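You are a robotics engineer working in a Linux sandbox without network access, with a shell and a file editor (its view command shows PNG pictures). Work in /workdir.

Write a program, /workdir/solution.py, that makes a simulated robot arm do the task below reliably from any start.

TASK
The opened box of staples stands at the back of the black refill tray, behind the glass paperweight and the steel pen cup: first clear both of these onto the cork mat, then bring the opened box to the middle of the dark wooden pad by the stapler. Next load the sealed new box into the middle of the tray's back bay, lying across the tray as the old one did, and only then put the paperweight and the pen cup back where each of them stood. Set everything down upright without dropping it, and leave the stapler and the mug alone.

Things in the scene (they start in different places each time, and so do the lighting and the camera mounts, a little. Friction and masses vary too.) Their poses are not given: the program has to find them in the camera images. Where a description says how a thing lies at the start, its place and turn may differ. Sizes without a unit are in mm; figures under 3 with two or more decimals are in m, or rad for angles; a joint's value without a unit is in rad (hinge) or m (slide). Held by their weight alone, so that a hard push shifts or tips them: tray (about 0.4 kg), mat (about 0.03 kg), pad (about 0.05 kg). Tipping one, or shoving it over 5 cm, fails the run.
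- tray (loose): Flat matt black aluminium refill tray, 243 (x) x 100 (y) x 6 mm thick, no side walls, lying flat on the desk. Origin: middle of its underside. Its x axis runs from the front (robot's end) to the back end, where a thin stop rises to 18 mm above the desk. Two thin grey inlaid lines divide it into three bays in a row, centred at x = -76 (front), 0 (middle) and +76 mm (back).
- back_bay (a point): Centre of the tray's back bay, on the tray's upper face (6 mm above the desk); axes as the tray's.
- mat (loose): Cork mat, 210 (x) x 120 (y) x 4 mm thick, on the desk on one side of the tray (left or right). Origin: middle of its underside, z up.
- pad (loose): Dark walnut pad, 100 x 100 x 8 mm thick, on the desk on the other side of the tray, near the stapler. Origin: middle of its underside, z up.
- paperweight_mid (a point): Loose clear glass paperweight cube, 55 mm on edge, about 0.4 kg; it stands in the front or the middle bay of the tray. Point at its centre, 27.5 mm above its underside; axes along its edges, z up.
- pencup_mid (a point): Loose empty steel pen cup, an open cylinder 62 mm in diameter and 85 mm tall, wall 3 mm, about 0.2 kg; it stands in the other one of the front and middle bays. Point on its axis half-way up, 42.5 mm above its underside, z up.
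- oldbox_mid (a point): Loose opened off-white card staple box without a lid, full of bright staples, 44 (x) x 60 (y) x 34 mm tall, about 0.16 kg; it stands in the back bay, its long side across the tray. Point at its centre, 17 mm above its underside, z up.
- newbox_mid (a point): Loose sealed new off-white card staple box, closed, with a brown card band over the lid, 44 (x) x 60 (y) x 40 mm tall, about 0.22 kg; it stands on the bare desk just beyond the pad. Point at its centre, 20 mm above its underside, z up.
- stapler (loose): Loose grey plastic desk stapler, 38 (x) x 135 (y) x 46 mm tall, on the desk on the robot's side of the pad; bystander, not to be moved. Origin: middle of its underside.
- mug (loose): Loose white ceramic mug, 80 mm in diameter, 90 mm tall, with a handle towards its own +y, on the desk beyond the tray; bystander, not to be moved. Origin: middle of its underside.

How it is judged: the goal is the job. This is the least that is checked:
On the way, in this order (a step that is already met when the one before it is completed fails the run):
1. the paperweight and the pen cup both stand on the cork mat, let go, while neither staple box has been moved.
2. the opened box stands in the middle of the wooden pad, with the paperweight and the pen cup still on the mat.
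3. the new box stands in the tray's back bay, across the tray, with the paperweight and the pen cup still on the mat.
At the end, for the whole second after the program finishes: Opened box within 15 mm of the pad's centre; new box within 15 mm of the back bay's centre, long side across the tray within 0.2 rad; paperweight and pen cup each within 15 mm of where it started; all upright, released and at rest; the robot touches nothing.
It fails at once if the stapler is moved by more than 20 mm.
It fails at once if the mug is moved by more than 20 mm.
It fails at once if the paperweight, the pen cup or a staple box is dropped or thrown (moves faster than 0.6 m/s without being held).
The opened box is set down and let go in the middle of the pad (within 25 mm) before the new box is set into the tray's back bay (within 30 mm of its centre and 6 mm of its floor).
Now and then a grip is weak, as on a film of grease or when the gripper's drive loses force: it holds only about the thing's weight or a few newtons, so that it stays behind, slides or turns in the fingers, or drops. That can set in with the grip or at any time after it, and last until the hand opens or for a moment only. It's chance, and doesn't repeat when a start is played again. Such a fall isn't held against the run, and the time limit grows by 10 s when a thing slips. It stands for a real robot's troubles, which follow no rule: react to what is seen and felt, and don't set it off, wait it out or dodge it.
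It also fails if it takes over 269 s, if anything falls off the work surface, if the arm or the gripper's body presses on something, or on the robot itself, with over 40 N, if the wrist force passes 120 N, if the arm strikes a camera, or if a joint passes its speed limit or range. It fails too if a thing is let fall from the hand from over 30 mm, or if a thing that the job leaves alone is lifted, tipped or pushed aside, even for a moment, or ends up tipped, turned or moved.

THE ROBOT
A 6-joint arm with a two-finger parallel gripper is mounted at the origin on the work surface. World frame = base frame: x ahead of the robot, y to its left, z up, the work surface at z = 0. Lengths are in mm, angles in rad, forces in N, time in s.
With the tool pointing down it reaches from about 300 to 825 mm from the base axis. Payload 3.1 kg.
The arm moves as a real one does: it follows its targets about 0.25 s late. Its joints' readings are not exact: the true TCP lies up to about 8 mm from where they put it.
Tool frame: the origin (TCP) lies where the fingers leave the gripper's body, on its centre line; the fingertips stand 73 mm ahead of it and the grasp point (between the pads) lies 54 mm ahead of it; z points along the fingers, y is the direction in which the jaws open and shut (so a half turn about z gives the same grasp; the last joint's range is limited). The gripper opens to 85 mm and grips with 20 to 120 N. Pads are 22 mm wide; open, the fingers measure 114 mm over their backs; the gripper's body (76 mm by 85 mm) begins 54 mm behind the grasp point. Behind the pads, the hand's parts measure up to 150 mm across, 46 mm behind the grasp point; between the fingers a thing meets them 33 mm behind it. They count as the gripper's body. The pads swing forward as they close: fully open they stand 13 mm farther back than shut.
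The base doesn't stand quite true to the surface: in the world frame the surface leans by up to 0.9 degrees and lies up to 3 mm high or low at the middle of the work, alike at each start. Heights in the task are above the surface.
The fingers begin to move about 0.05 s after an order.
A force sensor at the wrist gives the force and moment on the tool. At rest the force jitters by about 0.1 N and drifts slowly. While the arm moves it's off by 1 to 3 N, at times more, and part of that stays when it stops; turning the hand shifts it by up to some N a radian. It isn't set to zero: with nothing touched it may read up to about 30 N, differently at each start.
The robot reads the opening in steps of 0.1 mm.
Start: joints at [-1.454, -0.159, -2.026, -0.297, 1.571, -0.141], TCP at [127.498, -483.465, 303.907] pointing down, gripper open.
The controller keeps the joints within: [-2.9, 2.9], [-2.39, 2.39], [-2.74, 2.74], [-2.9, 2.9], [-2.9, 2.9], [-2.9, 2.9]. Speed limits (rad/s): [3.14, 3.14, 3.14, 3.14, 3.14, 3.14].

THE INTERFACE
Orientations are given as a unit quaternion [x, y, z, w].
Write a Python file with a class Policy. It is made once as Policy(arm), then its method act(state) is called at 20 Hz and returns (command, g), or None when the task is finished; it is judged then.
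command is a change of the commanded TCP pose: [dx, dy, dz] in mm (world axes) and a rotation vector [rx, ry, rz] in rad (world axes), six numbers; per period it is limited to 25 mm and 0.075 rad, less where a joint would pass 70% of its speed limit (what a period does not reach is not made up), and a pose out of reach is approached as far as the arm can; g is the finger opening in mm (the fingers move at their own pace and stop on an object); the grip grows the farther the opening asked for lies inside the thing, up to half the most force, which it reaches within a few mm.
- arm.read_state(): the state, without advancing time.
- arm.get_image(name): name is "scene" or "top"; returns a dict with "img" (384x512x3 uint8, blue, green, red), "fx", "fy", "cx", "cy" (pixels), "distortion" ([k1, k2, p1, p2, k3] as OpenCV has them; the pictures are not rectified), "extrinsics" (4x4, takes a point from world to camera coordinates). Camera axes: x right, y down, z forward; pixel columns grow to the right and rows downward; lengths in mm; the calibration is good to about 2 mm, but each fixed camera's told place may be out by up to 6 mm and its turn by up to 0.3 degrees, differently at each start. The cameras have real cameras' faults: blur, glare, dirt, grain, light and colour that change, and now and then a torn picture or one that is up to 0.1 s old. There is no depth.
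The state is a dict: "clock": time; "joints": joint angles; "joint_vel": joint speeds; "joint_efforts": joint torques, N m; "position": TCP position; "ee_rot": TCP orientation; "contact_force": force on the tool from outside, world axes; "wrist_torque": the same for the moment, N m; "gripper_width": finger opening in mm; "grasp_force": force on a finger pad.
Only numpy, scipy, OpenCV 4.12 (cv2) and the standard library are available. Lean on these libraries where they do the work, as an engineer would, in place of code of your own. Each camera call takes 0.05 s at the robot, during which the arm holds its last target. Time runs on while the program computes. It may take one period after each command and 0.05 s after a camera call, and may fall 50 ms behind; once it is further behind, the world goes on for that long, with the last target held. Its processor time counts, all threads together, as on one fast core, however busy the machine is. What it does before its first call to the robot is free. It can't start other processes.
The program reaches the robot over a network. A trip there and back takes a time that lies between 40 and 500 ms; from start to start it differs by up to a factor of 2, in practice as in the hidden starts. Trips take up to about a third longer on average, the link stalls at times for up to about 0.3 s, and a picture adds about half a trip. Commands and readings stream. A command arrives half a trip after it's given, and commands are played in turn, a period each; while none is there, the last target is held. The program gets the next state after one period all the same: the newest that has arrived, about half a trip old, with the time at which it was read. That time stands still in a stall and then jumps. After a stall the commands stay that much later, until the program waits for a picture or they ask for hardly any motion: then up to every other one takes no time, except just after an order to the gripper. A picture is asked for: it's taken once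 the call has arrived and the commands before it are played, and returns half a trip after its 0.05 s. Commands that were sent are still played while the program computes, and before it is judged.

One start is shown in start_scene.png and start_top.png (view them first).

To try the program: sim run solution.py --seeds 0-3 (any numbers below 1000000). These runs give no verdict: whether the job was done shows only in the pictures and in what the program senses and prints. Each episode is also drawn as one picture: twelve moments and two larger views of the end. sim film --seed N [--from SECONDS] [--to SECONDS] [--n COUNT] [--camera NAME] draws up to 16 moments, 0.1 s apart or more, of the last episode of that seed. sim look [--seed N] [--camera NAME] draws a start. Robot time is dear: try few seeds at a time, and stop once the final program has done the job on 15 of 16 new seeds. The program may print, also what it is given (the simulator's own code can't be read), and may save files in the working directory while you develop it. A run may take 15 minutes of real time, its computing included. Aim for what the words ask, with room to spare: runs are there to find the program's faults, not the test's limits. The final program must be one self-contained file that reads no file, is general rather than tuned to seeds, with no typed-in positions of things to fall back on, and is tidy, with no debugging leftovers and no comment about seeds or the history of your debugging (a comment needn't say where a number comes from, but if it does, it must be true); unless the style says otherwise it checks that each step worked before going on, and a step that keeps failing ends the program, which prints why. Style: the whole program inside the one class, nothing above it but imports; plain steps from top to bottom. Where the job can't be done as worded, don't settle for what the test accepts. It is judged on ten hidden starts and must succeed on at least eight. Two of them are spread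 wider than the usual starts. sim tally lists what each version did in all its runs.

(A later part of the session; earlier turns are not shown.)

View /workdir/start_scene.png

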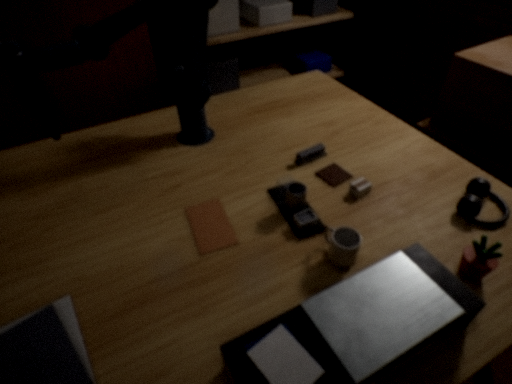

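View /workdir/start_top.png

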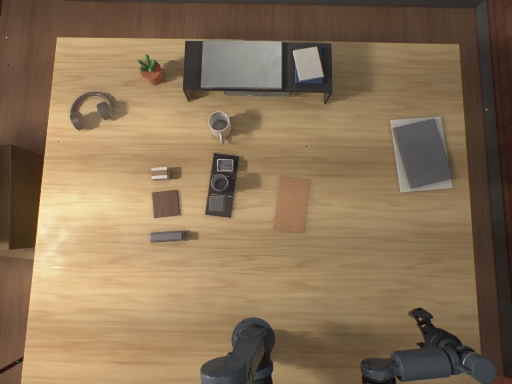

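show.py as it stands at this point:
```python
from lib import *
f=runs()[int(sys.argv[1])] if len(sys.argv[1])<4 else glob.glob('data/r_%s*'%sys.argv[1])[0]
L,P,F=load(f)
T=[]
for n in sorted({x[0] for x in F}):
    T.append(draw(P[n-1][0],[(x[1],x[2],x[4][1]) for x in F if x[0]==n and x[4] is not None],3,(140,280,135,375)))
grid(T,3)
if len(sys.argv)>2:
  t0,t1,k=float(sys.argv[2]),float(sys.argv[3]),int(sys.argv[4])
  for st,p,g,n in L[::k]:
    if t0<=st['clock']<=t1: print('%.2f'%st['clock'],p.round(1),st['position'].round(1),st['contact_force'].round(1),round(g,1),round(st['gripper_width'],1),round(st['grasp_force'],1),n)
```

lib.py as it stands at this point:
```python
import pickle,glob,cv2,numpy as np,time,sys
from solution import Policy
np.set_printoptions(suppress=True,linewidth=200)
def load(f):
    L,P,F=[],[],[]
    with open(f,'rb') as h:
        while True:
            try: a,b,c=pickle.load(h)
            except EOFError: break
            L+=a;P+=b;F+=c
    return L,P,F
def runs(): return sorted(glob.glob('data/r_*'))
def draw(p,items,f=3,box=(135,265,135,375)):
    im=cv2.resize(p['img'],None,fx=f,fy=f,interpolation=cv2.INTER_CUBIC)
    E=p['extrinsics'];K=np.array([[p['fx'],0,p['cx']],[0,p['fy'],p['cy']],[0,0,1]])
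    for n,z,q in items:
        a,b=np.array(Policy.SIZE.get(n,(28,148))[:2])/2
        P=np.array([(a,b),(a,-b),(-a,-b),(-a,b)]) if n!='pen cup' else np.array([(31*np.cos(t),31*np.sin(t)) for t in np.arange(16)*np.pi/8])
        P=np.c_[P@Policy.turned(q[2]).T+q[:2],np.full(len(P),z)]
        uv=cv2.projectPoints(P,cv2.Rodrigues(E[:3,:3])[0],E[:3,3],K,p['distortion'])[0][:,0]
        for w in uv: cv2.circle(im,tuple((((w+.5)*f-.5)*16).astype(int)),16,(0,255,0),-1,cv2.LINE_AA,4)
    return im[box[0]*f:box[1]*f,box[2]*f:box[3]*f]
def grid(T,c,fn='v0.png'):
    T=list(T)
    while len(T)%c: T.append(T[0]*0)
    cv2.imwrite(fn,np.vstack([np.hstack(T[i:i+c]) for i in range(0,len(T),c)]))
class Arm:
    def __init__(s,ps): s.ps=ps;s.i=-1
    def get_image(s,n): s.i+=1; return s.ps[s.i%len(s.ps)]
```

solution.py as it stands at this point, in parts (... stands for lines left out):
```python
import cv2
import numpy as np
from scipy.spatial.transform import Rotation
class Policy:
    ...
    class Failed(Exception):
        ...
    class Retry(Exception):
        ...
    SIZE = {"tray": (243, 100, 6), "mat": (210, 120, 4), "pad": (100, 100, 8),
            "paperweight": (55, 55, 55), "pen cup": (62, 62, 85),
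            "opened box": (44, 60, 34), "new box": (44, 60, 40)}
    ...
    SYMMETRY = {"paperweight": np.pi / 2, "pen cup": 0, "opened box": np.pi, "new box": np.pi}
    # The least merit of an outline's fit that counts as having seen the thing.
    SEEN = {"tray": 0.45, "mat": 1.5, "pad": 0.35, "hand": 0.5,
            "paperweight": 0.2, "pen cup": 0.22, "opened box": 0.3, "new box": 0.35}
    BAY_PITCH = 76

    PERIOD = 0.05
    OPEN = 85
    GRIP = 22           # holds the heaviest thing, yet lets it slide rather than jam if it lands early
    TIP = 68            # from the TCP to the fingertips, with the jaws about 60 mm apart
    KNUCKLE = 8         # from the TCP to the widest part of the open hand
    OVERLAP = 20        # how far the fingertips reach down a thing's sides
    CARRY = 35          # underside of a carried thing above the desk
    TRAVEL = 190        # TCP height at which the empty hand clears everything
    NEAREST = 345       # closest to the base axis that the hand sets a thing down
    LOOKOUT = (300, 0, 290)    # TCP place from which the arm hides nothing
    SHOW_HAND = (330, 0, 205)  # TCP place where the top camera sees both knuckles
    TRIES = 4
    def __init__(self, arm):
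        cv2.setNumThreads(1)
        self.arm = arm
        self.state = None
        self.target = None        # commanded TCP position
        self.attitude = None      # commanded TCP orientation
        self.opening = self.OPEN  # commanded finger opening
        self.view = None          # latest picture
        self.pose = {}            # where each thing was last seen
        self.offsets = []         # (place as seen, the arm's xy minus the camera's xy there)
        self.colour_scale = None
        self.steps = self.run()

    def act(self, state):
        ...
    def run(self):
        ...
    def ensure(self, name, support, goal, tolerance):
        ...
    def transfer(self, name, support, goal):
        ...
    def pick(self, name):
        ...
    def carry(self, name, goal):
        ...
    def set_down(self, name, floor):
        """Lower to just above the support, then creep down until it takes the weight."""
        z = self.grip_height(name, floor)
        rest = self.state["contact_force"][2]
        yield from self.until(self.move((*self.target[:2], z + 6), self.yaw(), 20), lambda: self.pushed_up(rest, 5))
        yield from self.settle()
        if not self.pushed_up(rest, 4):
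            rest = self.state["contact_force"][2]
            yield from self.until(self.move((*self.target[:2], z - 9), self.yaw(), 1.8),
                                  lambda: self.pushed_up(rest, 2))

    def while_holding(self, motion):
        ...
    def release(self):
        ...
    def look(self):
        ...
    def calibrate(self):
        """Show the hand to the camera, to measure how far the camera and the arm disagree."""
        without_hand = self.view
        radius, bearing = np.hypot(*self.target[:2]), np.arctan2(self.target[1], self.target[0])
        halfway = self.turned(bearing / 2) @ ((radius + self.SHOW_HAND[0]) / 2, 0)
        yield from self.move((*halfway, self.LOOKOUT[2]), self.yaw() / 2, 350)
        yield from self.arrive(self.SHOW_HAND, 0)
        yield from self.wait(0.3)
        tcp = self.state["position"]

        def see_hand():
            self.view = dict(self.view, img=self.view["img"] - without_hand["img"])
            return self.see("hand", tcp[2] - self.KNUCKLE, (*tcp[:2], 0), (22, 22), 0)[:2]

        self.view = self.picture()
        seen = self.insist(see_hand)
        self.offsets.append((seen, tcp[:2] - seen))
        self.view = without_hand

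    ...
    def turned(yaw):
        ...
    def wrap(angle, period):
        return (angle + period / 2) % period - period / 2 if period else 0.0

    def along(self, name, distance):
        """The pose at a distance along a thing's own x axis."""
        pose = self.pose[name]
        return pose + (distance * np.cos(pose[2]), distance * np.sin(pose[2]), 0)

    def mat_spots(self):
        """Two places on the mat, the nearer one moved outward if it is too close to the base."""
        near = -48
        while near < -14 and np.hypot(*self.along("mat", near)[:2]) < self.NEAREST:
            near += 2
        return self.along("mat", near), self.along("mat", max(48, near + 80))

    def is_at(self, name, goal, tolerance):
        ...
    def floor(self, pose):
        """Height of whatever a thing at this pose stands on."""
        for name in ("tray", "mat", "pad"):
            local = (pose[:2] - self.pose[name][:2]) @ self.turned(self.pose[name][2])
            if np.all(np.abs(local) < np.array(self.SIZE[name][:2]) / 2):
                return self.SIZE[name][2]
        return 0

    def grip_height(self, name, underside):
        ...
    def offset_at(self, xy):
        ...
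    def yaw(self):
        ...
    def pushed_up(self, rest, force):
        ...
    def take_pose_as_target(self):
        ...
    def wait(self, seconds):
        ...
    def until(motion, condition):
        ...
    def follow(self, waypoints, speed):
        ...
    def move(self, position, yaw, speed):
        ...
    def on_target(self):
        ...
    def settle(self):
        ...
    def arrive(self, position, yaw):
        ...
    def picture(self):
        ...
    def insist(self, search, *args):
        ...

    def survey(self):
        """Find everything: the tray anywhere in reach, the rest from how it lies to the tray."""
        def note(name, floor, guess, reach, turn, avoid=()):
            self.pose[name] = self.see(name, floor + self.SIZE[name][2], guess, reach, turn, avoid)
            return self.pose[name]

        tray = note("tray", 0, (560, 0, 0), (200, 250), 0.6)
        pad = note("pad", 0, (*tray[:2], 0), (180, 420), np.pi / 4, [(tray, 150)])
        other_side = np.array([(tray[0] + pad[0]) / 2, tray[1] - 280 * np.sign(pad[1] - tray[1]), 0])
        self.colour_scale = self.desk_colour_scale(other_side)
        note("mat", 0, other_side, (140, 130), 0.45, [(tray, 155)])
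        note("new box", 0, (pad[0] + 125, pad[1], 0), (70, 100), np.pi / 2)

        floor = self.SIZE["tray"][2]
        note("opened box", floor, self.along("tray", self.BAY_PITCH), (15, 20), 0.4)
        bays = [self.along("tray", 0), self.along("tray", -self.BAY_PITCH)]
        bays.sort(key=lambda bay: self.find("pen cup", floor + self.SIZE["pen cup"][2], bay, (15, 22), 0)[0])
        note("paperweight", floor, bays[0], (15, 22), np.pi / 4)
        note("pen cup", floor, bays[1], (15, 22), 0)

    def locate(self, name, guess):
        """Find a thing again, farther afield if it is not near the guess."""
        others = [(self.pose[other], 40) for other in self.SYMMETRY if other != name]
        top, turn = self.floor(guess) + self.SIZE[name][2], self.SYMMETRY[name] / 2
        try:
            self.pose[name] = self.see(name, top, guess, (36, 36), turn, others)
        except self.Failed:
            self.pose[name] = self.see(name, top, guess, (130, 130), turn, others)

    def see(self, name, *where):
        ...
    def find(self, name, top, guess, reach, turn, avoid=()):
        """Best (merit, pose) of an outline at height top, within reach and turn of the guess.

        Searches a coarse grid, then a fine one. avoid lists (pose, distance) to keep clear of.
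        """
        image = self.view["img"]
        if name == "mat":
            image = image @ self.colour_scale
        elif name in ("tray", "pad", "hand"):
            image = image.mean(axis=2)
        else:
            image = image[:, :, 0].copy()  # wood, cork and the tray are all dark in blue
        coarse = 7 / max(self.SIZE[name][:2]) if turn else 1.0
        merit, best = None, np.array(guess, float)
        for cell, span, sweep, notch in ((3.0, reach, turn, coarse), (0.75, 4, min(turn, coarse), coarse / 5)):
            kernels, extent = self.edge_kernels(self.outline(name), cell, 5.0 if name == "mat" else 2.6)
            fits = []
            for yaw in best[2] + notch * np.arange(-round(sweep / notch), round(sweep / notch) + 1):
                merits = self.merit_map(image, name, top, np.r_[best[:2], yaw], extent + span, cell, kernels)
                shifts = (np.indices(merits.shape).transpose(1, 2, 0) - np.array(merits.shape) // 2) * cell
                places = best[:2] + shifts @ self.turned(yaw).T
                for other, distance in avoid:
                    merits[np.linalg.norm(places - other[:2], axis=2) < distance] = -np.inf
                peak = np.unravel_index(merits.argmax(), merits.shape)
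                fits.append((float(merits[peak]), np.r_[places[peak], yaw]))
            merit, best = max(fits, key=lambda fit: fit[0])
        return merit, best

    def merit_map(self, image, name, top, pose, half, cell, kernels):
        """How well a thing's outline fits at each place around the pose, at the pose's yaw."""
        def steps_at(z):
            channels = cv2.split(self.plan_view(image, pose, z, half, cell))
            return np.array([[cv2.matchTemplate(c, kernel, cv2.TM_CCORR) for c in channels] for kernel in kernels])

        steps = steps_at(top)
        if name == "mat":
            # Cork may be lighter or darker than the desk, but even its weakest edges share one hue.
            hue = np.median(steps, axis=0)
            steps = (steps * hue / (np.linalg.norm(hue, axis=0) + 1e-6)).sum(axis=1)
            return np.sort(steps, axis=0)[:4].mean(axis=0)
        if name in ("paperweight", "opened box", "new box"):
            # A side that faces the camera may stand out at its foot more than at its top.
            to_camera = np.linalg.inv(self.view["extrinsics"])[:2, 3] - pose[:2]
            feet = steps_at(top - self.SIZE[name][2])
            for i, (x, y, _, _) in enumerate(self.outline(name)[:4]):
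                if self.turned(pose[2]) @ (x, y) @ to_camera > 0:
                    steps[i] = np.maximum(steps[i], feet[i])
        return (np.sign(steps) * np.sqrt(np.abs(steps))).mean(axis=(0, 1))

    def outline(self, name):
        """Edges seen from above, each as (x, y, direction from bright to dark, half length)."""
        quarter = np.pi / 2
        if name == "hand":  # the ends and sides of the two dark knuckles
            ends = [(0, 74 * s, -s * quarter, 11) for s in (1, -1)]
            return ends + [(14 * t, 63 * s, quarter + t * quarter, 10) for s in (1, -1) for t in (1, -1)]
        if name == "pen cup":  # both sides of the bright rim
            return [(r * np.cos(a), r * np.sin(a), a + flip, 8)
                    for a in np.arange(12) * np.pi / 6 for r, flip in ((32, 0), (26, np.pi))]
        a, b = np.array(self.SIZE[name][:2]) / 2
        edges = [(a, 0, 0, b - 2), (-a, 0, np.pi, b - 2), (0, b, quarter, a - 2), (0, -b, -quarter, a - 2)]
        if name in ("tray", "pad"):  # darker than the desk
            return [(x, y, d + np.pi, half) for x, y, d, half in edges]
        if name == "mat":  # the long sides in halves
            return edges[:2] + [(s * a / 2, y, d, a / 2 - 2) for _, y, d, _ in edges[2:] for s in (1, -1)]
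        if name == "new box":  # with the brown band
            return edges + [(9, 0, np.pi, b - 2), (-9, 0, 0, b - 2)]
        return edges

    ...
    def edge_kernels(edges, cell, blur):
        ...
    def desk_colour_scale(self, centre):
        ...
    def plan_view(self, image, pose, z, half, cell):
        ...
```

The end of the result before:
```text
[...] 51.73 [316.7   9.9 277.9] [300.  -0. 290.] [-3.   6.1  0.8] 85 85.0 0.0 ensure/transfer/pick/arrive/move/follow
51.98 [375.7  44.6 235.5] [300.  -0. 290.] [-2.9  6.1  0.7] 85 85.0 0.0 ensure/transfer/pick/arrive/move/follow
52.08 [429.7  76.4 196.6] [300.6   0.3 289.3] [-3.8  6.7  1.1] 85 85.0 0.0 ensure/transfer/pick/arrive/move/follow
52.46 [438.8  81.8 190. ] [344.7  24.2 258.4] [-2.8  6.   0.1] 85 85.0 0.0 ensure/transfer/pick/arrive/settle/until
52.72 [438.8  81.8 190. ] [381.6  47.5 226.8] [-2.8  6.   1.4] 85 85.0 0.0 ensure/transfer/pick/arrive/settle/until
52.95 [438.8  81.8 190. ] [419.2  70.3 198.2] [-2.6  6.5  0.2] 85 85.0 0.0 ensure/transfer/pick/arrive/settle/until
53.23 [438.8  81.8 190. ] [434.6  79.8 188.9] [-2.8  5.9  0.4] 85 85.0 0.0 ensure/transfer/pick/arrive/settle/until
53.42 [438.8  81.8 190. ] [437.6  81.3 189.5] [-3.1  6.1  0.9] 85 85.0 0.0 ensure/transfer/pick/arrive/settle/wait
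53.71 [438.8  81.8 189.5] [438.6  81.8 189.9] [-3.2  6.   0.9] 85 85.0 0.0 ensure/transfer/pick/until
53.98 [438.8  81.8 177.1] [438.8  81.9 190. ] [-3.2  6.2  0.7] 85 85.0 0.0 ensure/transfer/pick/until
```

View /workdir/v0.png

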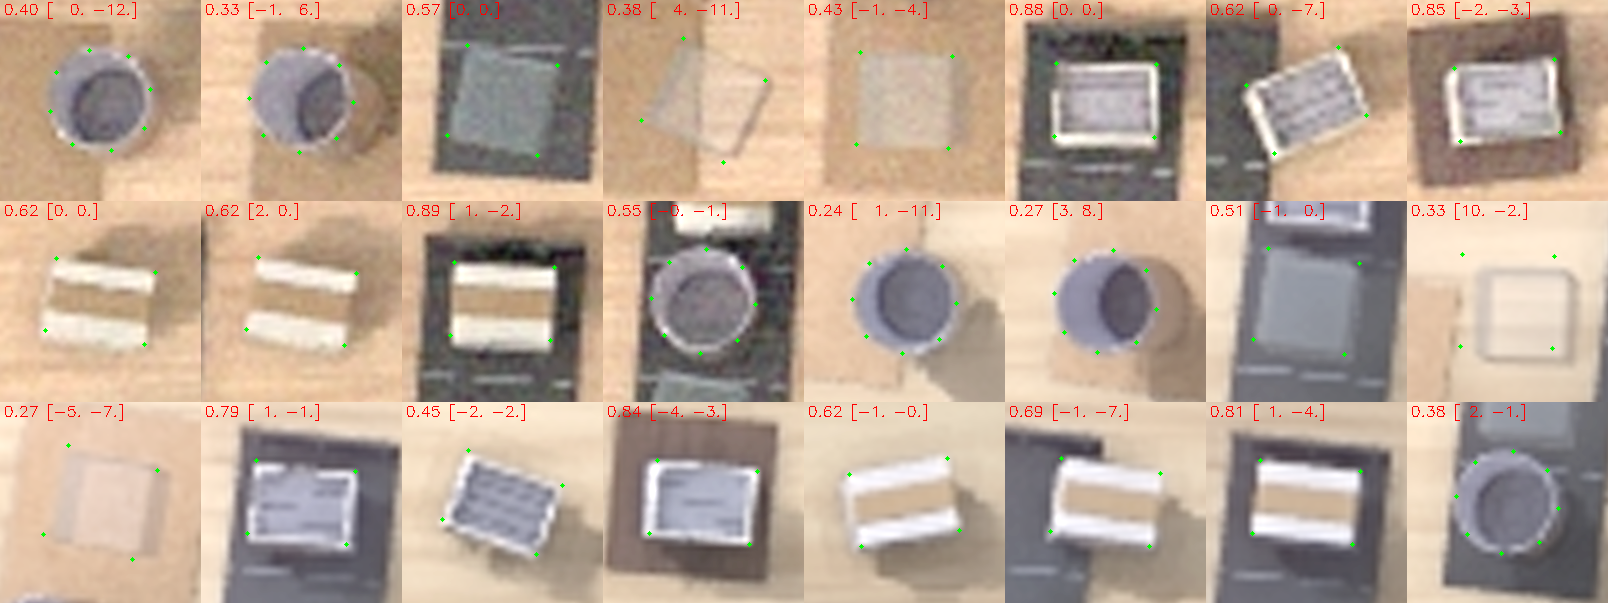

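```bash
cd /workdir; python3 show.py -1 222 232 5 | cut -c1-120; cat > tg.py <<'E'
exec(open('crops.py').read().split('T=[]')[0])
src=open('solution.py').read()
old="image = image[:, :, 0].copy()  # wood, cork and the tray are all dark in blue"
def mk(e):
    ns={};exec(src.replace(old,e),ns);return ns['Policy']
pre="b,g,r=cv2.split(np.exp(image));c=(slice(128,256),slice(128,384));b=b/np.median(b[c]);r=r/np.median(r[c]);"
V={'blue':mk(old),'grey':mk(pre+"image=b-r"),'g.8':mk(pre+"image=b-.8*r"),'g.6':mk(pre+"image=b-.6*r")}
name=sys.argv[1];T=[]
for f in runs():
    L,P,F=load(f);seen=set()
    for x in F:
        if x[1]==name and x[0]>6 and (x[1],round(x[4][1][0]/12),round(x[4][1][1]/12)) not in seen:
            seen.add((x[1],round(x[4][1][0]/12),round(x[4][1][1]/12)))
            if x[4][0]>float(sys.argv[2]): continue
            for k,C in V.items():
                v=C(Arm([p for p,_ in P[x[0]-3:x[0]]])) if f!=runs()[0] else C(Arm([p for p,_ in P[x[0]-2:x[0]]]));v.view=v.picture()
                m,q=v.find(name,x[2],x[3],(36,36),C.SYMMETRY[name]/2); m2=v.find(name,x[2],x[3],(100,100),C.SYMMETRY[name]/2,[(q,25)])[0]
                im=crop(P[x[0]-1][0],name,x[2],q);cv2.putText(im,'%s %.2f/%.2f'%(k,m,m2),(3,14),0,.5,(0,0,255),1);cv2.putText(im,'%s'%((q-x[3])[:2].round(1)),(3,194),0,.5,(0,0,255),1);T.append(im)
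grid(T,8,sys.argv[3])
E
python3 tg.py paperweight .5 v0.png; python3 tg.py 'pen cup' .5 v1.png
```

View /workdir/v0.png

View /workdir/v1.png

```text
222.07 [395.4 323.1 168. ] [395.3 323.  167.1] [ 0.8 -6.  -2.6] 59.7 60.0 18.3 ensure/transfer/while_holding
222.32 [395.4 322.4 168. ] [395.4 323.  167.8] [ 0.7 -5.9 -2.9] 59.7 60.0 18.3 ensure/transfer/while_holding
222.53 [393.4 305.1 168. ] [395.4 323.  167.9] [ 0.8 -5.8 -3. ] 59.7 60.0 18.3 ensure/transfer/while_holding
222.81 [390.2 275.4 168. ] [395.4 323.  168. ] [ 0.9 -5.7 -2.9] 59.7 60.0 18.3 ensure/transfer/while_holding
223.06 [396.5 249.4 168. ] [395.8 323.  170.4] [-0.3 -4.8 -2.7] 59.7 60.0 18.2 ensure/transfer/while_holding
223.32 [419.2 229.8 168. ] [393.1 303.3 168.6] [-0.4 -6.4 -2.1] 59.7 60.0 18.3 ensure/transfer/while_holding
223.53 [441.9 210.3 168. ] [391.  280.3 168.4] [ 1.1 -5.  -3.2] 59.7 60.0 18.3 ensure/transfer/while_holding
223.82 [464.6 190.7 168. ] [399.  250.9 168.3] [ 0.  -5.5 -3.1] 59.7 60.0 18.3 ensure/transfer/while_holding
224.07 [476.1 166.7 168. ] [418.6 229.4 167.8] [ 1.8 -6.1 -2. ] 59.7 60.0 18.3 ensure/transfer/while_holding
224.32 [472.8 136.9 168. ] [441.4 210.9 168.2] [ 1.  -5.5 -2.7] 59.7 60.0 18.3 ensure/transfer/while_holding
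224.53 [470.4 115.  168. ] [460.9 194.8 168.8] [ 1.2 -5.2 -3.2] 59.7 60.0 18.2 ensure/transfer/while_holding
224.82 [470.2 113.1 168. ] [475.9 166.8 168.5] [ 1.9 -5.8 -2.7] 59.7 60.0 18.2 ensure/transfer/while_holding
225.03 [470.2 113.1 168. ] [474.1 141.6 167.8] [ 0.6 -6.2 -2.5] 59.7 60.0 18.3 ensure/transfer/while_holding
225.32 [470.2 113.1 168. ] [471.7 115.1 167.6] [ 0.8 -5.8 -1.9] 59.7 60.0 18.3 ensure/transfer/while_holding
225.57 [470.2 113.1 168. ] [470.5 112.3 167.9] [ 0.9 -5.7 -2.9] 59.7 60.0 18.3 ensure/transfer/while_holding
225.81 [470.2 113.1 165.9] [470.3 112.6 167.9] [ 0.7 -5.9 -2.7] 59.7 60.0 18.3 ensure/transfer/while_holding
226.06 [470.2 113.1 161.2] [470.2 112.8 168. ] [ 0.7 -5.7 -2.7] 59.7 60.0 18.3 ensure/transfer/while_holding
226.24 [470.2 113.1 156.3] [470.2 112.8 168. ] [ 0.9 -5.8 -2.8] 59.7 60.0 18.3 ensure/transfer/while_holding
226.52 [470.2 113.1 151.4] [470.6 112.9 168.5] [ 0.2 -5.8 -2.6] 59.7 60.0 18.3 ensure/transfer/while_holding
226.81 [470.2 113.1 146.6] [470.3 112.8 162. ] [ 1.3 -5.6 -2.5] 59.7 60.0 18.3 ensure/transfer/while_holding
227.04 [470.2 113.1 141.7] [470.3 112.8 157.4] [ 1.1 -5.4 -2.4] 59.7 60.0 18.3 ensure/transfer/while_holding
227.27 [470.2 113.1 136.8] [470.3 112.8 153.3] [ 1.  -6.1 -2.6] 59.7 60.0 18.3 ensure/transfer/while_holding
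227.57 [470.2 113.1 132.3] [470.2 112.8 147.3] [ 0.4 -6.2 -2.8] 59.7 60.0 18.3 ensure/transfer/while_holding
227.81 [470.2 113.1 131. ] [470.3 112.8 142.8] [ 0.8 -5.9 -2.6] 59.7 60.0 18.3 ensure/transfer/while_holding
228.07 [470.2 113.1 131. ] [472.  113.  140.5] [-2.  -5.9 11.8] 59.7 60.0 19.8 ensure/transfer/while_holding
228.28 [470.2 113.1 131. ] [474.1 113.5 140.4] [-5.2 -6.8 25.4] 59.7 60.0 21.3 ensure/transfer/while_holding
228.47 [470.2 113.1 131. ] [475.4 113.8 140.3] [-5.7 -6.5 27.5] 59.7 60.0 21.5 ensure/transfer/while_holding
228.82 [470.2 113.1 131. ] [475.9 113.9 140.3] [-5.3 -6.7 26.8] 59.7 60.0 21.6 ensure/transfer/while_holding
229.07 [470.2 113.1 131. ] [476.  113.9 140.3] [-6.1 -6.7 27.4] 59.7 60.0 21.6 ensure/transfer/while_holding
229.28 [470.2 113.1 131. ] [476.  113.9 140.3] [-6.1 -6.7 27.5] 59.7 60.0 21.6 ensure/transfer/while_holding
229.57 [470.2 113.1 131. ] [476.  113.9 140.3] [-6.1 -6.7 27.5] 59.7 60.0 21.6 ensure/transfer/while_holding
229.73 [470.2 113.1 131. ] [476.  113.9 140.3] [-6.2 -6.7 27.5] 59.7 60.0 21.6 ensure/transfer/while_holding
230.01 [470.2 113.1 131. ] [476.  113.9 140.3] [-6.2 -6.8 27.4] 59.7 60.0 21.6 ensure/transfer/while_holding
230.32 [470.2 113.1 131. ] [476.  113.9 140.3] [-6.2 -6.7 27.5] 59.7 60.0 21.6 ensure/transfer/while_holding
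230.57 [470.2 113.1 131. ] [476.  113.9 140.3] [-6.1 -6.7 27.4] 85 60.0 21.6 ensure/transfer/release/wait
230.81 [470.2 113.1 131. ] [476.  113.9 140.3] [-6.2 -6.6 27.5] 85 60.0 21.6 ensure/transfer/release/wait
231.07 [470.2 113.1 131. ] [476.  113.9 140.3] [-6.2 -6.6 27.4] 85 60.0 21.6 ensure/transfer/release/wait
231.28 [470.2 113.1 131.6] [470.5 113.6 131.6] [ 0.5 -5.7 -2.3] 85 84.6 0.0 ensure/transfer/release/move/follow
231.53 [470.2 113.1 148.8] [470.1 113.6 131.1] [ 0.9 -5.9 -1.2] 85 85.0 0.0 ensure/transfer/release/move/follow
231.82 [470.2 113.1 177.6] [469.9 113.7 130.9] [ 0.9 -6.  -1. ] 85 85.0 0.0 ensure/transfer/release/move/follow
```

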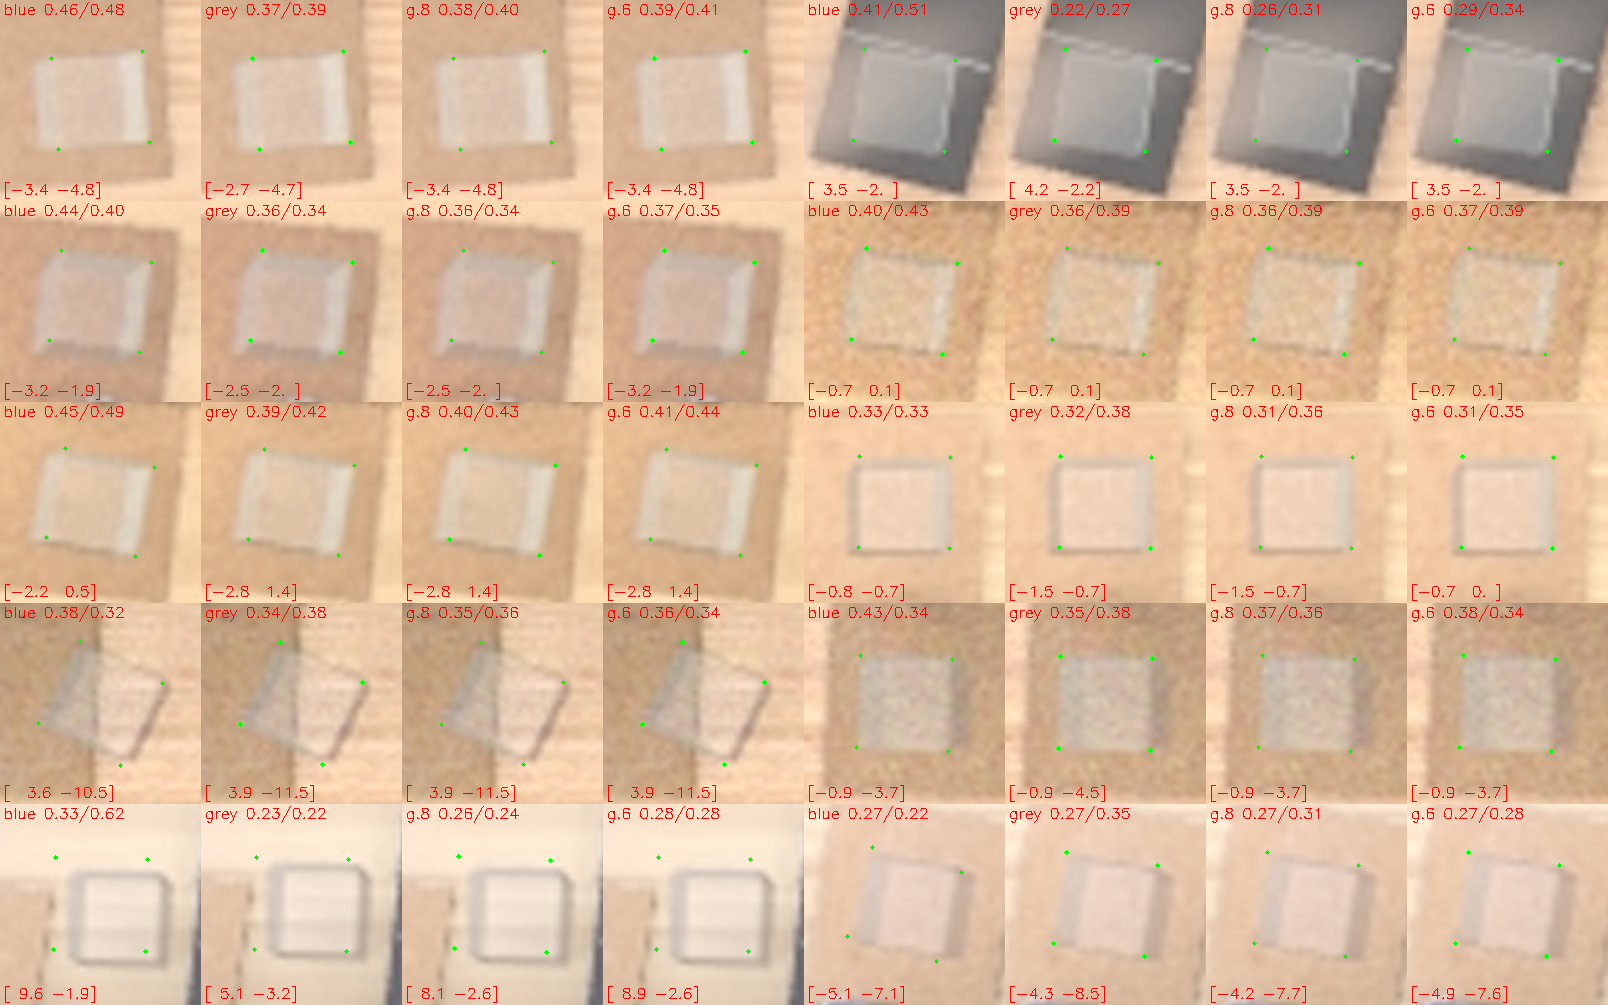

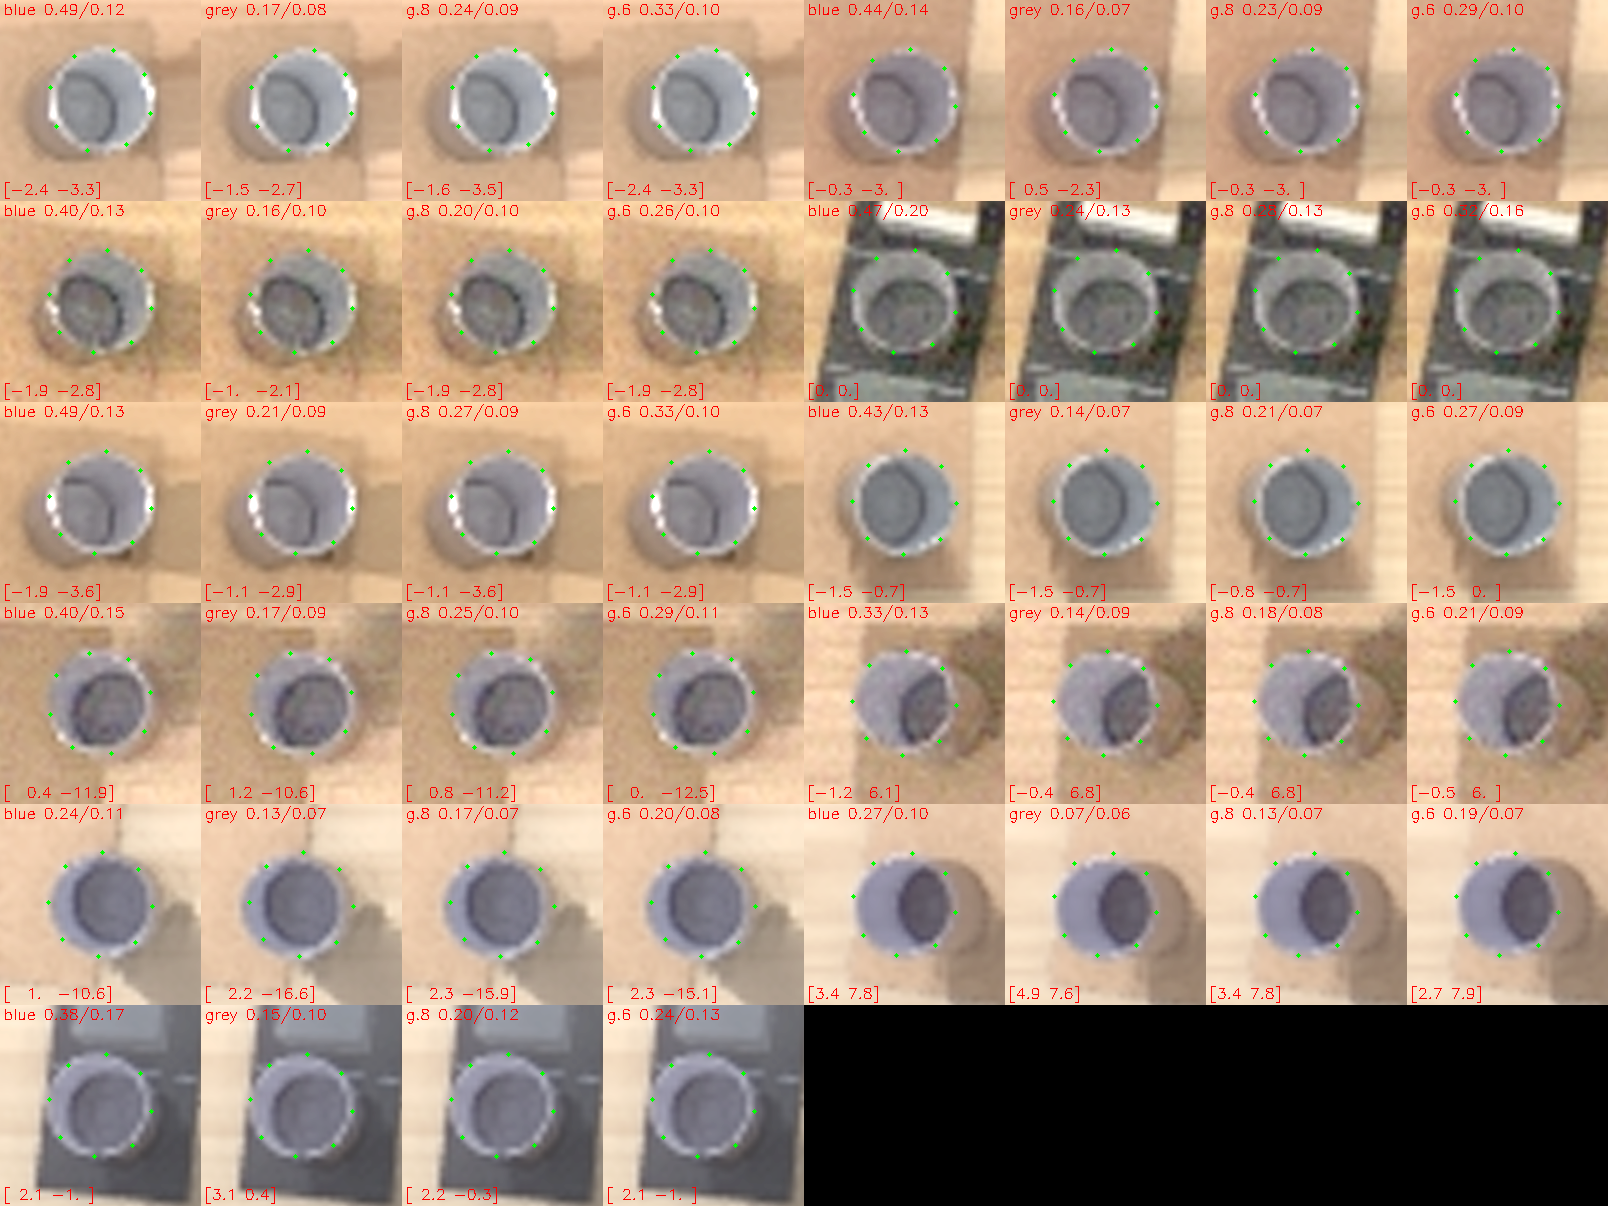

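```bash
cd /workdir; cat > td.py <<'E'
from lib import *
T=[]
for f in runs()[1:]:
    L,P,F=load(f);seen=set()
    v=Policy(Arm([p for p,_ in P[:3]]));bg=v.picture()
    for x in F:
        if x[1]=='paperweight' and x[0]>6 and x[4][0]<.48 and (round(x[4][1][0]/12),round(x[4][1][1]/12)) not in seen:
            seen.add((round(x[4][1][0]/12),round(x[4][1][1]/12)))
            v.arm=Arm([p for p,_ in P[x[0]-3:x[0]]]);v.view=v.picture()
            d=v.plan_view(v.view['img']-bg['img'],np.r_[x[3][:2],0],x[2],(70,70),.7)[::-1,::-1]
            for im in (d,np.dstack([d[...,0]]*3),np.dstack([d[...,0]-d[...,2]]*3),np.dstack([d[...,1]-d[...,2]]*3)):
                T.append(np.clip(128+(im-np.median(im))*350,0,255).astype(np.uint8))
grid(T,8)
E
python3 td.py
```

View /workdir/v0.png

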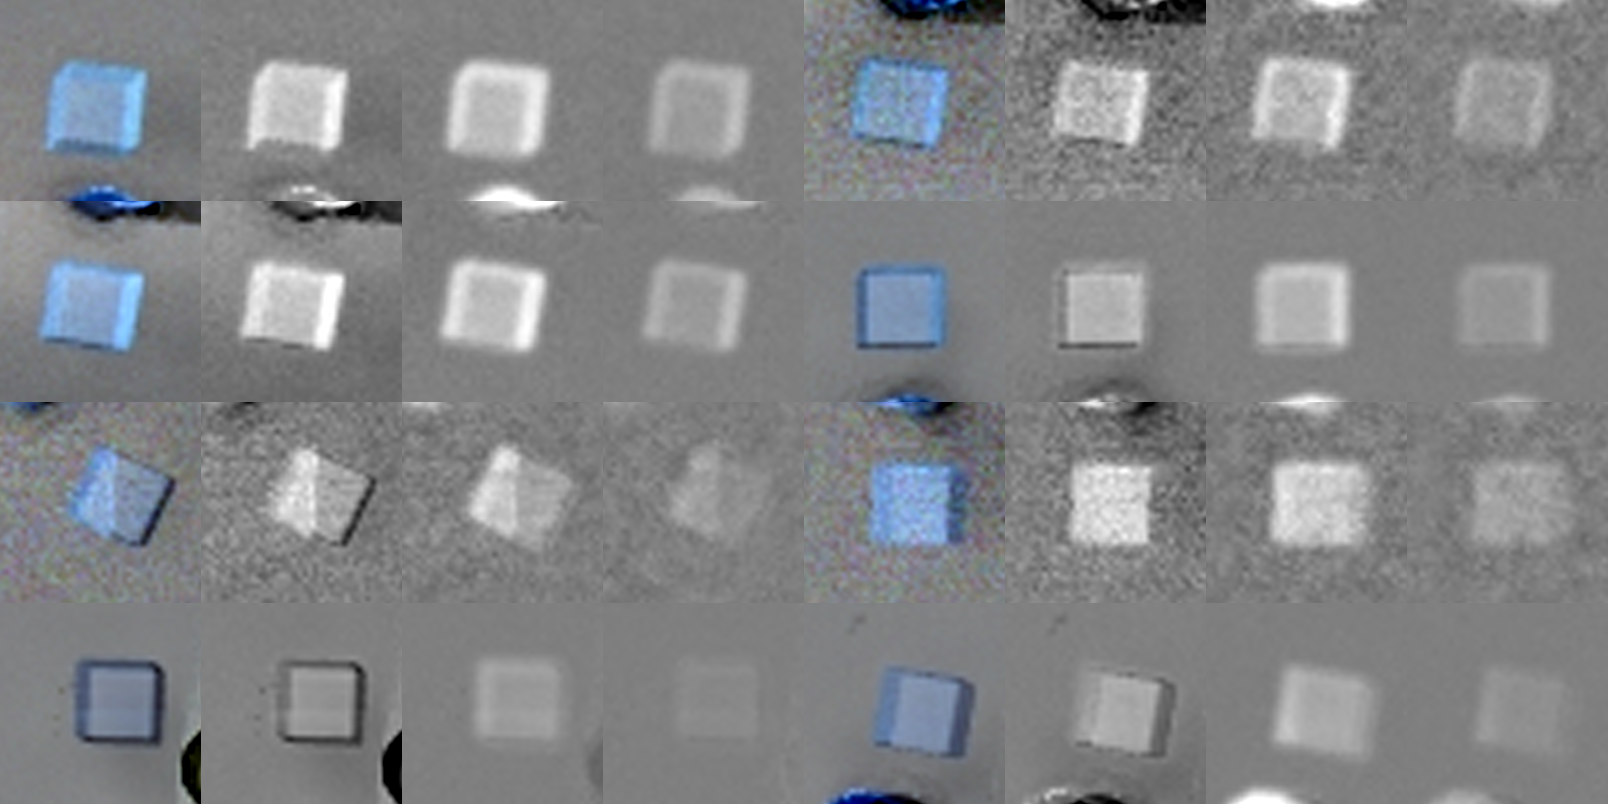

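```bash
cd /workdir; python3 - <<'E'
s=open('solution.py').read()
def rep(a,b):
    global s
    assert s.count(a)==1,a
    s=s.replace(a,b)
rep('''        image = self.view["img"]
        if name == "mat":
            image = image @ self.colour_scale
        elif name in ("tray", "pad", "hand"):
            image = image.mean(axis=2)
        else:
            image = image[:, :, 0].copy()  # wood, cork and the tray are all dark in blue
''','''        image, edges = self.appearance(name, guess)
''')
rep("self.edge_kernels(self.outline(name), cell,","self.edge_kernels(edges, cell,")
rep('''    def merit_map(self''','''    def appearance(self, name, guess):
        """The image in which a thing near the guess stands out best, and its edges in that image."""
        image, first, edges = self.view["img"], self.first_view["img"], self.outline(name)
        if name == "mat":
            return image @ self.colour_scale, edges
        if name in ("tray", "pad"):
            return image.mean(axis=2), edges
        if name == "hand":
            return (image - first).mean(axis=2), edges
        if name in ("paperweight", "pen cup") and abs(self.local("tray", guess)[1]) > 28:
            # On wood and cork, glass and steel show by making the first picture less red.
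            blue, _, red = cv2.split(image - first)
            wooden = first[:, :, 2] > np.median(first[:, :, 2]) - 0.5
            return blue - red * wooden, edges[:12]  # of the cup's rim only the outside
        return image[:, :, 0].copy(), edges  # wood and the tray are both dark in blue

    def merit_map(self''')
rep('''        if name == "pen cup":  # both sides of the bright rim
            return [(r * np.cos(a), r * np.sin(a), a + flip, 8)
                    for a in np.arange(12) * np.pi / 6 for r, flip in ((32, 0), (26, np.pi))]''',
'''        if name == "pen cup":  # the outside, then the inside of the bright rim
            return [(r * np.cos(a), r * np.sin(a), a + flip, 8)
                    for r, flip in ((32, 0), (26, np.pi)) for a in np.arange(12) * np.pi / 6]''')
rep('''            local = (pose[:2] - self.pose[name][:2]) @ self.turned(self.pose[name][2])
            if np.all(np.abs(local) < np.array(self.SIZE[name][:2]) / 2):''','''            if np.all(np.abs(self.local(name, pose)) < np.array(self.SIZE[name][:2]) / 2):''')
rep('''    def mat_spots(self)''','''    def local(self, name, pose):
        """A place in a thing's own axes."""
        return (pose[:2] - self.pose[name][:2]) @ self.turned(self.pose[name][2])

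    def mat_spots(self)''')
rep('''        without_hand = self.view
''','')
rep('''        tcp = self.state["position"]

        def see_hand():
            self.view = dict(self.view, img=self.view["img"] - without_hand["img"])
            return self.see("hand", tcp[2] - self.KNUCKLE, (*tcp[:2], 0), (22, 22), 0)[:2]

        self.view = self.picture()
        seen = self.insist(see_hand)
        self.offsets.append((seen, tcp[:2] - seen))
        self.view = without_hand
''','''        tcp = self.state["position"]
        self.view = self.picture()
        seen = self.insist(self.see, "hand", tcp[2] - self.KNUCKLE, (*tcp[:2], 0), (22, 22), 0)[:2]
        self.offsets.append((seen, tcp[:2] - seen))
        self.view = self.first_view
''')
rep('''        tray = note("tray", 0,''','''        self.first_view = self.view
        tray = note("tray", 0,''')
rep('''        self.view = None          # latest picture
''','''        self.view = None          # latest picture
        self.first_view = None    # picture of the start
''')
rep("[(self.pose[other], 40) for","[(self.pose[other], 48) for")
rep('''        yield from self.until(self.move((*self.target[:2], z + 6), self.yaw(), 20), lambda: self.pushed_up(rest, 5))
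        yield from self.settle()
        if not self.pushed_up(rest, 4):
            rest = self.state["contact_force"][2]
            yield from self.until(self.move((*self.target[:2], z - 9), self.yaw(), 1.8),
                                  lambda: self.pushed_up(rest, 2))
''','''        yield from self.until(self.move((*xy, z + 6), yaw, 18), lambda: self.pushed_up(rest, 5))
        yield from self.until(self.settle(), lambda: self.pushed_up(rest, 5))
        if self.pushed_up(rest, 5):
            # The thing has slid down in the fingers and landed early: back off and creep from there.
            z = self.state["position"][2]
            yield from self.move((*xy, z + 5), yaw, 40)
            yield from self.settle()
        rest = self.state["contact_force"][2]
        yield from self.until(self.move((*xy, z - 9), yaw, 1.8), lambda: self.pushed_up(rest, 2))
''')
rep('''        z = self.grip_height(name, floor)
        rest =''','''        xy, z, yaw = self.target[:2], self.grip_height(name, floor), self.yaw()
        rest =''')
rep("# holds the heaviest thing, yet lets it slide rather than jam if it lands early","# pad force: gentle on card, yet several times the heaviest thing's weight")
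open('solution.py','w').write(s)
E
cat > tg.py <<'E'
exec(open('crops.py').read().split('T=[]')[0])
T=[];rng=np.random.default_rng(0)
def deg(p,k):
    if k==0: return p
    im=p['img'].astype(float)
    if k==1: im=im*(270/np.median(im[128:256,128:384,2]))+10
    else: im=im*.6+rng.normal(0,6,im.shape)
    return dict(p,img=np.clip(im,0,255).astype(np.uint8))
for f in runs()[1:]:
    L,P,F=load(f);seen=set();V=[]
    for k in range(3):
        v=Policy(Arm([deg(p,k) for p,_ in P[:3]]));v.view=v.picture();v.survey();V.append(v)
    print(f[-9:],'survey diff',[max(np.linalg.norm(v.pose[n][:2]-V[0].pose[n][:2]) for n in v.pose).round(1) for v in V])
    for x in F:
        key=(x[1],round(x[4][1][0]/12),round(x[4][1][1]/12))
        if x[1] in Policy.SYMMETRY and x[0]>6 and key not in seen and abs(V[0].local('tray',x[3])[1])>28:
            seen.add(key);name=x[1];o=[]
            for k,v in enumerate(V):
                v.arm=Arm([deg(p,k) for p,_ in P[x[0]-3:x[0]]]);v.view=v.picture()
                m,q=v.find(name,x[2],x[3],(36,36),v.SYMMETRY[name]/2); m2=v.find(name,x[2],x[3],(36,36),v.SYMMETRY[name]/2,[(q,15)])[0]
                o.append('%.2f/%.2f %s'%(m,m2,(q-x[3]).round(2)))
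                if k==0 and 'box' not in name: T.append(crop(P[x[0]-1][0],name,x[2],q))
            print('  ',name[:6],*o,sep=' | ')
grid(T,8)
E
python3 tg.py
```

View /workdir/v0.png

```text
_8062.pkl survey diff [np.float64(0.0), np.float64(0.8), np.float64(0.8)]
   | pen cu | 0.48/0.25 [-1.14 -3.65  0.  ] | 0.48/0.24 [-1.14 -3.65  0.  ] | 0.46/0.27 [-1.22 -4.39  0.  ]
   | paperw | 0.39/0.23 [-2.46 -2.02 -0.03] | 0.39/0.23 [-2.46 -2.02 -0.03] | 0.39/0.31 [-3.1  -1.18  0.03]
   | opened | 0.73/0.52 [-1.56  1.44 -0.02] | 0.72/0.52 [-1.56  1.44 -0.02] | 0.72/0.47 [-1.56  1.44 -0.02]
   | new bo | 0.62/0.41 [0. 0. 0.] | 0.51/0.36 [0. 0. 0.] | 0.61/0.42 [0. 0. 0.]
_8060.pkl survey diff [np.float64(0.0), np.float64(0.7), np.float64(3.1)]
   | pen cu | 0.51/0.24 [-1.89 -2.77  0.  ] | 0.51/0.25 [-1.89 -2.77  0.  ] | 0.47/0.33 [-2.43 -1.19  0.  ]
   | paperw | 0.38/0.24 [-0.74  0.12 -0.03] | 0.38/0.24 [-0.74  0.12 -0.03] | 0.39/0.31 [-0.2  -1.49  0.  ]
   | opened | 0.74/0.48 [1.11 3.66 0.  ] | 0.74/0.49 [1.11 3.66 0.  ] | 0.71/0.47 [1.04 2.93 0.02]
   | new bo | 0.58/0.44 [-0.27 -0.7   0.  ] | 0.52/0.36 [0. 0. 0.] | 0.55/0.41 [0. 0. 0.]
_8063.pkl survey diff [np.float64(0.0), np.float64(0.8), np.float64(0.8)]
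   | pen cu | 0.50/0.29 [-1.89 -3.57  0.  ] | 0.50/0.29 [-1.89 -3.57  0.  ] | 0.48/0.32 [-3.54 -4.9   0.  ]
   | paperw | 0.41/0.23 [-2.92  0.7  -0.08] | 0.41/0.23 [-2.92  0.7  -0.08] | 0.43/0.32 [-3.1  -1.18  0.03]
   | opened | 0.77/0.51 [ 3.02 -0.75  0.02] | 0.76/0.51 [ 3.02 -0.75  0.02] | 0.75/0.52 [ 3.02 -0.75  0.02]
   | new bo | 0.69/0.46 [0. 0. 0.] | 0.54/0.35 [0.09 0.74 0.  ] | 0.68/0.47 [-0.74  0.09  0.  ]
_8058.pkl survey diff [np.float64(0.0), np.float64(1.1), np.float64(2.5)]
   | pen cu | 0.51/0.23 [-2.25  0.03  0.  ] | 0.50/0.24 [-2.25  0.03  0.  ] | 0.52/0.29 [-2.24  0.78  0.  ]
   | paperw | 0.34/0.18 [-1.52 -1.48  0.  ] | 0.34/0.18 [-1.52 -1.48  0.  ] | 0.35/0.28 [-3.38 -3.68  0.36]
   | opened | 0.74/0.46 [0.72 2.26 0.  ] | 0.73/0.46 [0.72 2.26 0.  ] | 0.72/0.44 [0.72 2.26 0.  ]
   | new bo | 0.66/0.48 [0. 0. 0.] | 0.57/0.40 [0.17 0.73 0.  ] | 0.64/0.46 [0. 0. 0.]
16256.pkl survey diff [np.float64(0.0), np.float64(0.7), np.float64(1.1)]
   | pen cu | 0.50/0.23 [  1.46 -11.62   0.  ] | 0.50/0.25 [  1.46 -11.62   0.  ] | 0.49/0.24 [ -0.21 -11.45   0.  ]
   | pen cu | 0.49/0.26 [0.96 4.46 0.  ] | 0.49/0.26 [0.96 4.46 0.  ] | 0.51/0.26 [2.53 5.89 0.  ]
   | paperw | 0.34/0.22 [  3.27 -11.2   -0.1 ] | 0.38/0.25 [  3.68 -10.57  -0.1 ] | 0.33/0.30 [ 5.78 -8.28 -0.1 ]
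   | paperw | 0.37/0.26 [-0.92 -3.71  0.  ] | 0.37/0.25 [-0.92 -3.71  0.  ] | 0.39/0.30 [-0.91 -2.27  0.08]
   | opened | 0.62/0.40 [ 0.11 -7.4  -0.05] | 0.61/0.39 [ 0.11 -7.4  -0.05] | 0.58/0.44 [ 0.37 -8.11 -0.07]
   | opened | 0.85/0.45 [-1.9  -3.25 -0.02] | 0.84/0.45 [-1.9  -3.23  0.  ] | 0.84/0.44 [-1.9  -3.25 -0.02]
   | new bo | 0.62/0.39 [0. 0. 0.] | 0.59/0.38 [0. 0. 0.] | 0.61/0.40 [0.1  0.74 0.  ]
   | new bo | 0.62/0.46 [2.34 0.37 0.  ] | 0.57/0.43 [2.34 0.37 0.  ] | 0.60/0.45 [2.34 0.37 0.  ]
16255.pkl survey diff [np.float64(0.0), np.float64(2.4), np.float64(1.5)]
   | pen cu | 0.47/0.20 [  0.2  -12.02   0.  ] | 0.46/0.17 [ -0.59 -12.74   0.  ] | 0.46/0.22 [  0.91 -12.81   0.  ]
   | pen cu | 0.46/0.23 [2.47 6.46 0.  ] | 0.42/0.20 [2.25 4.97 0.  ] | 0.46/0.27 [5.13 9.1  0.  ]
   | paperw | 0.23/0.13 [ 4.11 -9.89  0.03] | 0.22/0.18 [ 9.63 -2.64  0.03] | 0.25/0.22 [19.28 -5.1   0.15]
   | paperw | 0.26/0.17 [-5.02 -8.34 -0.03] | 0.26/0.18 [-4.92 -6.41 -0.13] | 0.29/0.24 [ -2.41 -11.04   0.03]
   | opened | 0.45/0.31 [-2.38 -2.32 -0.02] | 0.42/0.31 [-2.38 -2.32 -0.02] | 0.45/0.30 [-2.38 -2.32 -0.02]
   | opened | 0.84/0.47 [-3.99 -2.66 -0.02] | 0.81/0.46 [-3.99 -2.66 -0.02] | 0.82/0.47 [-3.99 -2.66 -0.02]
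   | new bo | 0.62/0.39 [-0.74 -0.12 -0.02] | 0.48/0.32 [-0.74 -0.12 -0.02] | 0.61/0.43 [0. 0. 0.]
   | new bo | 0.69/0.44 [-0.95 -7.44 -0.02] | 0.56/0.37 [-0.95 -7.44 -0.02] | 0.66/0.45 [-0.95 -7.44 -0.02]
```

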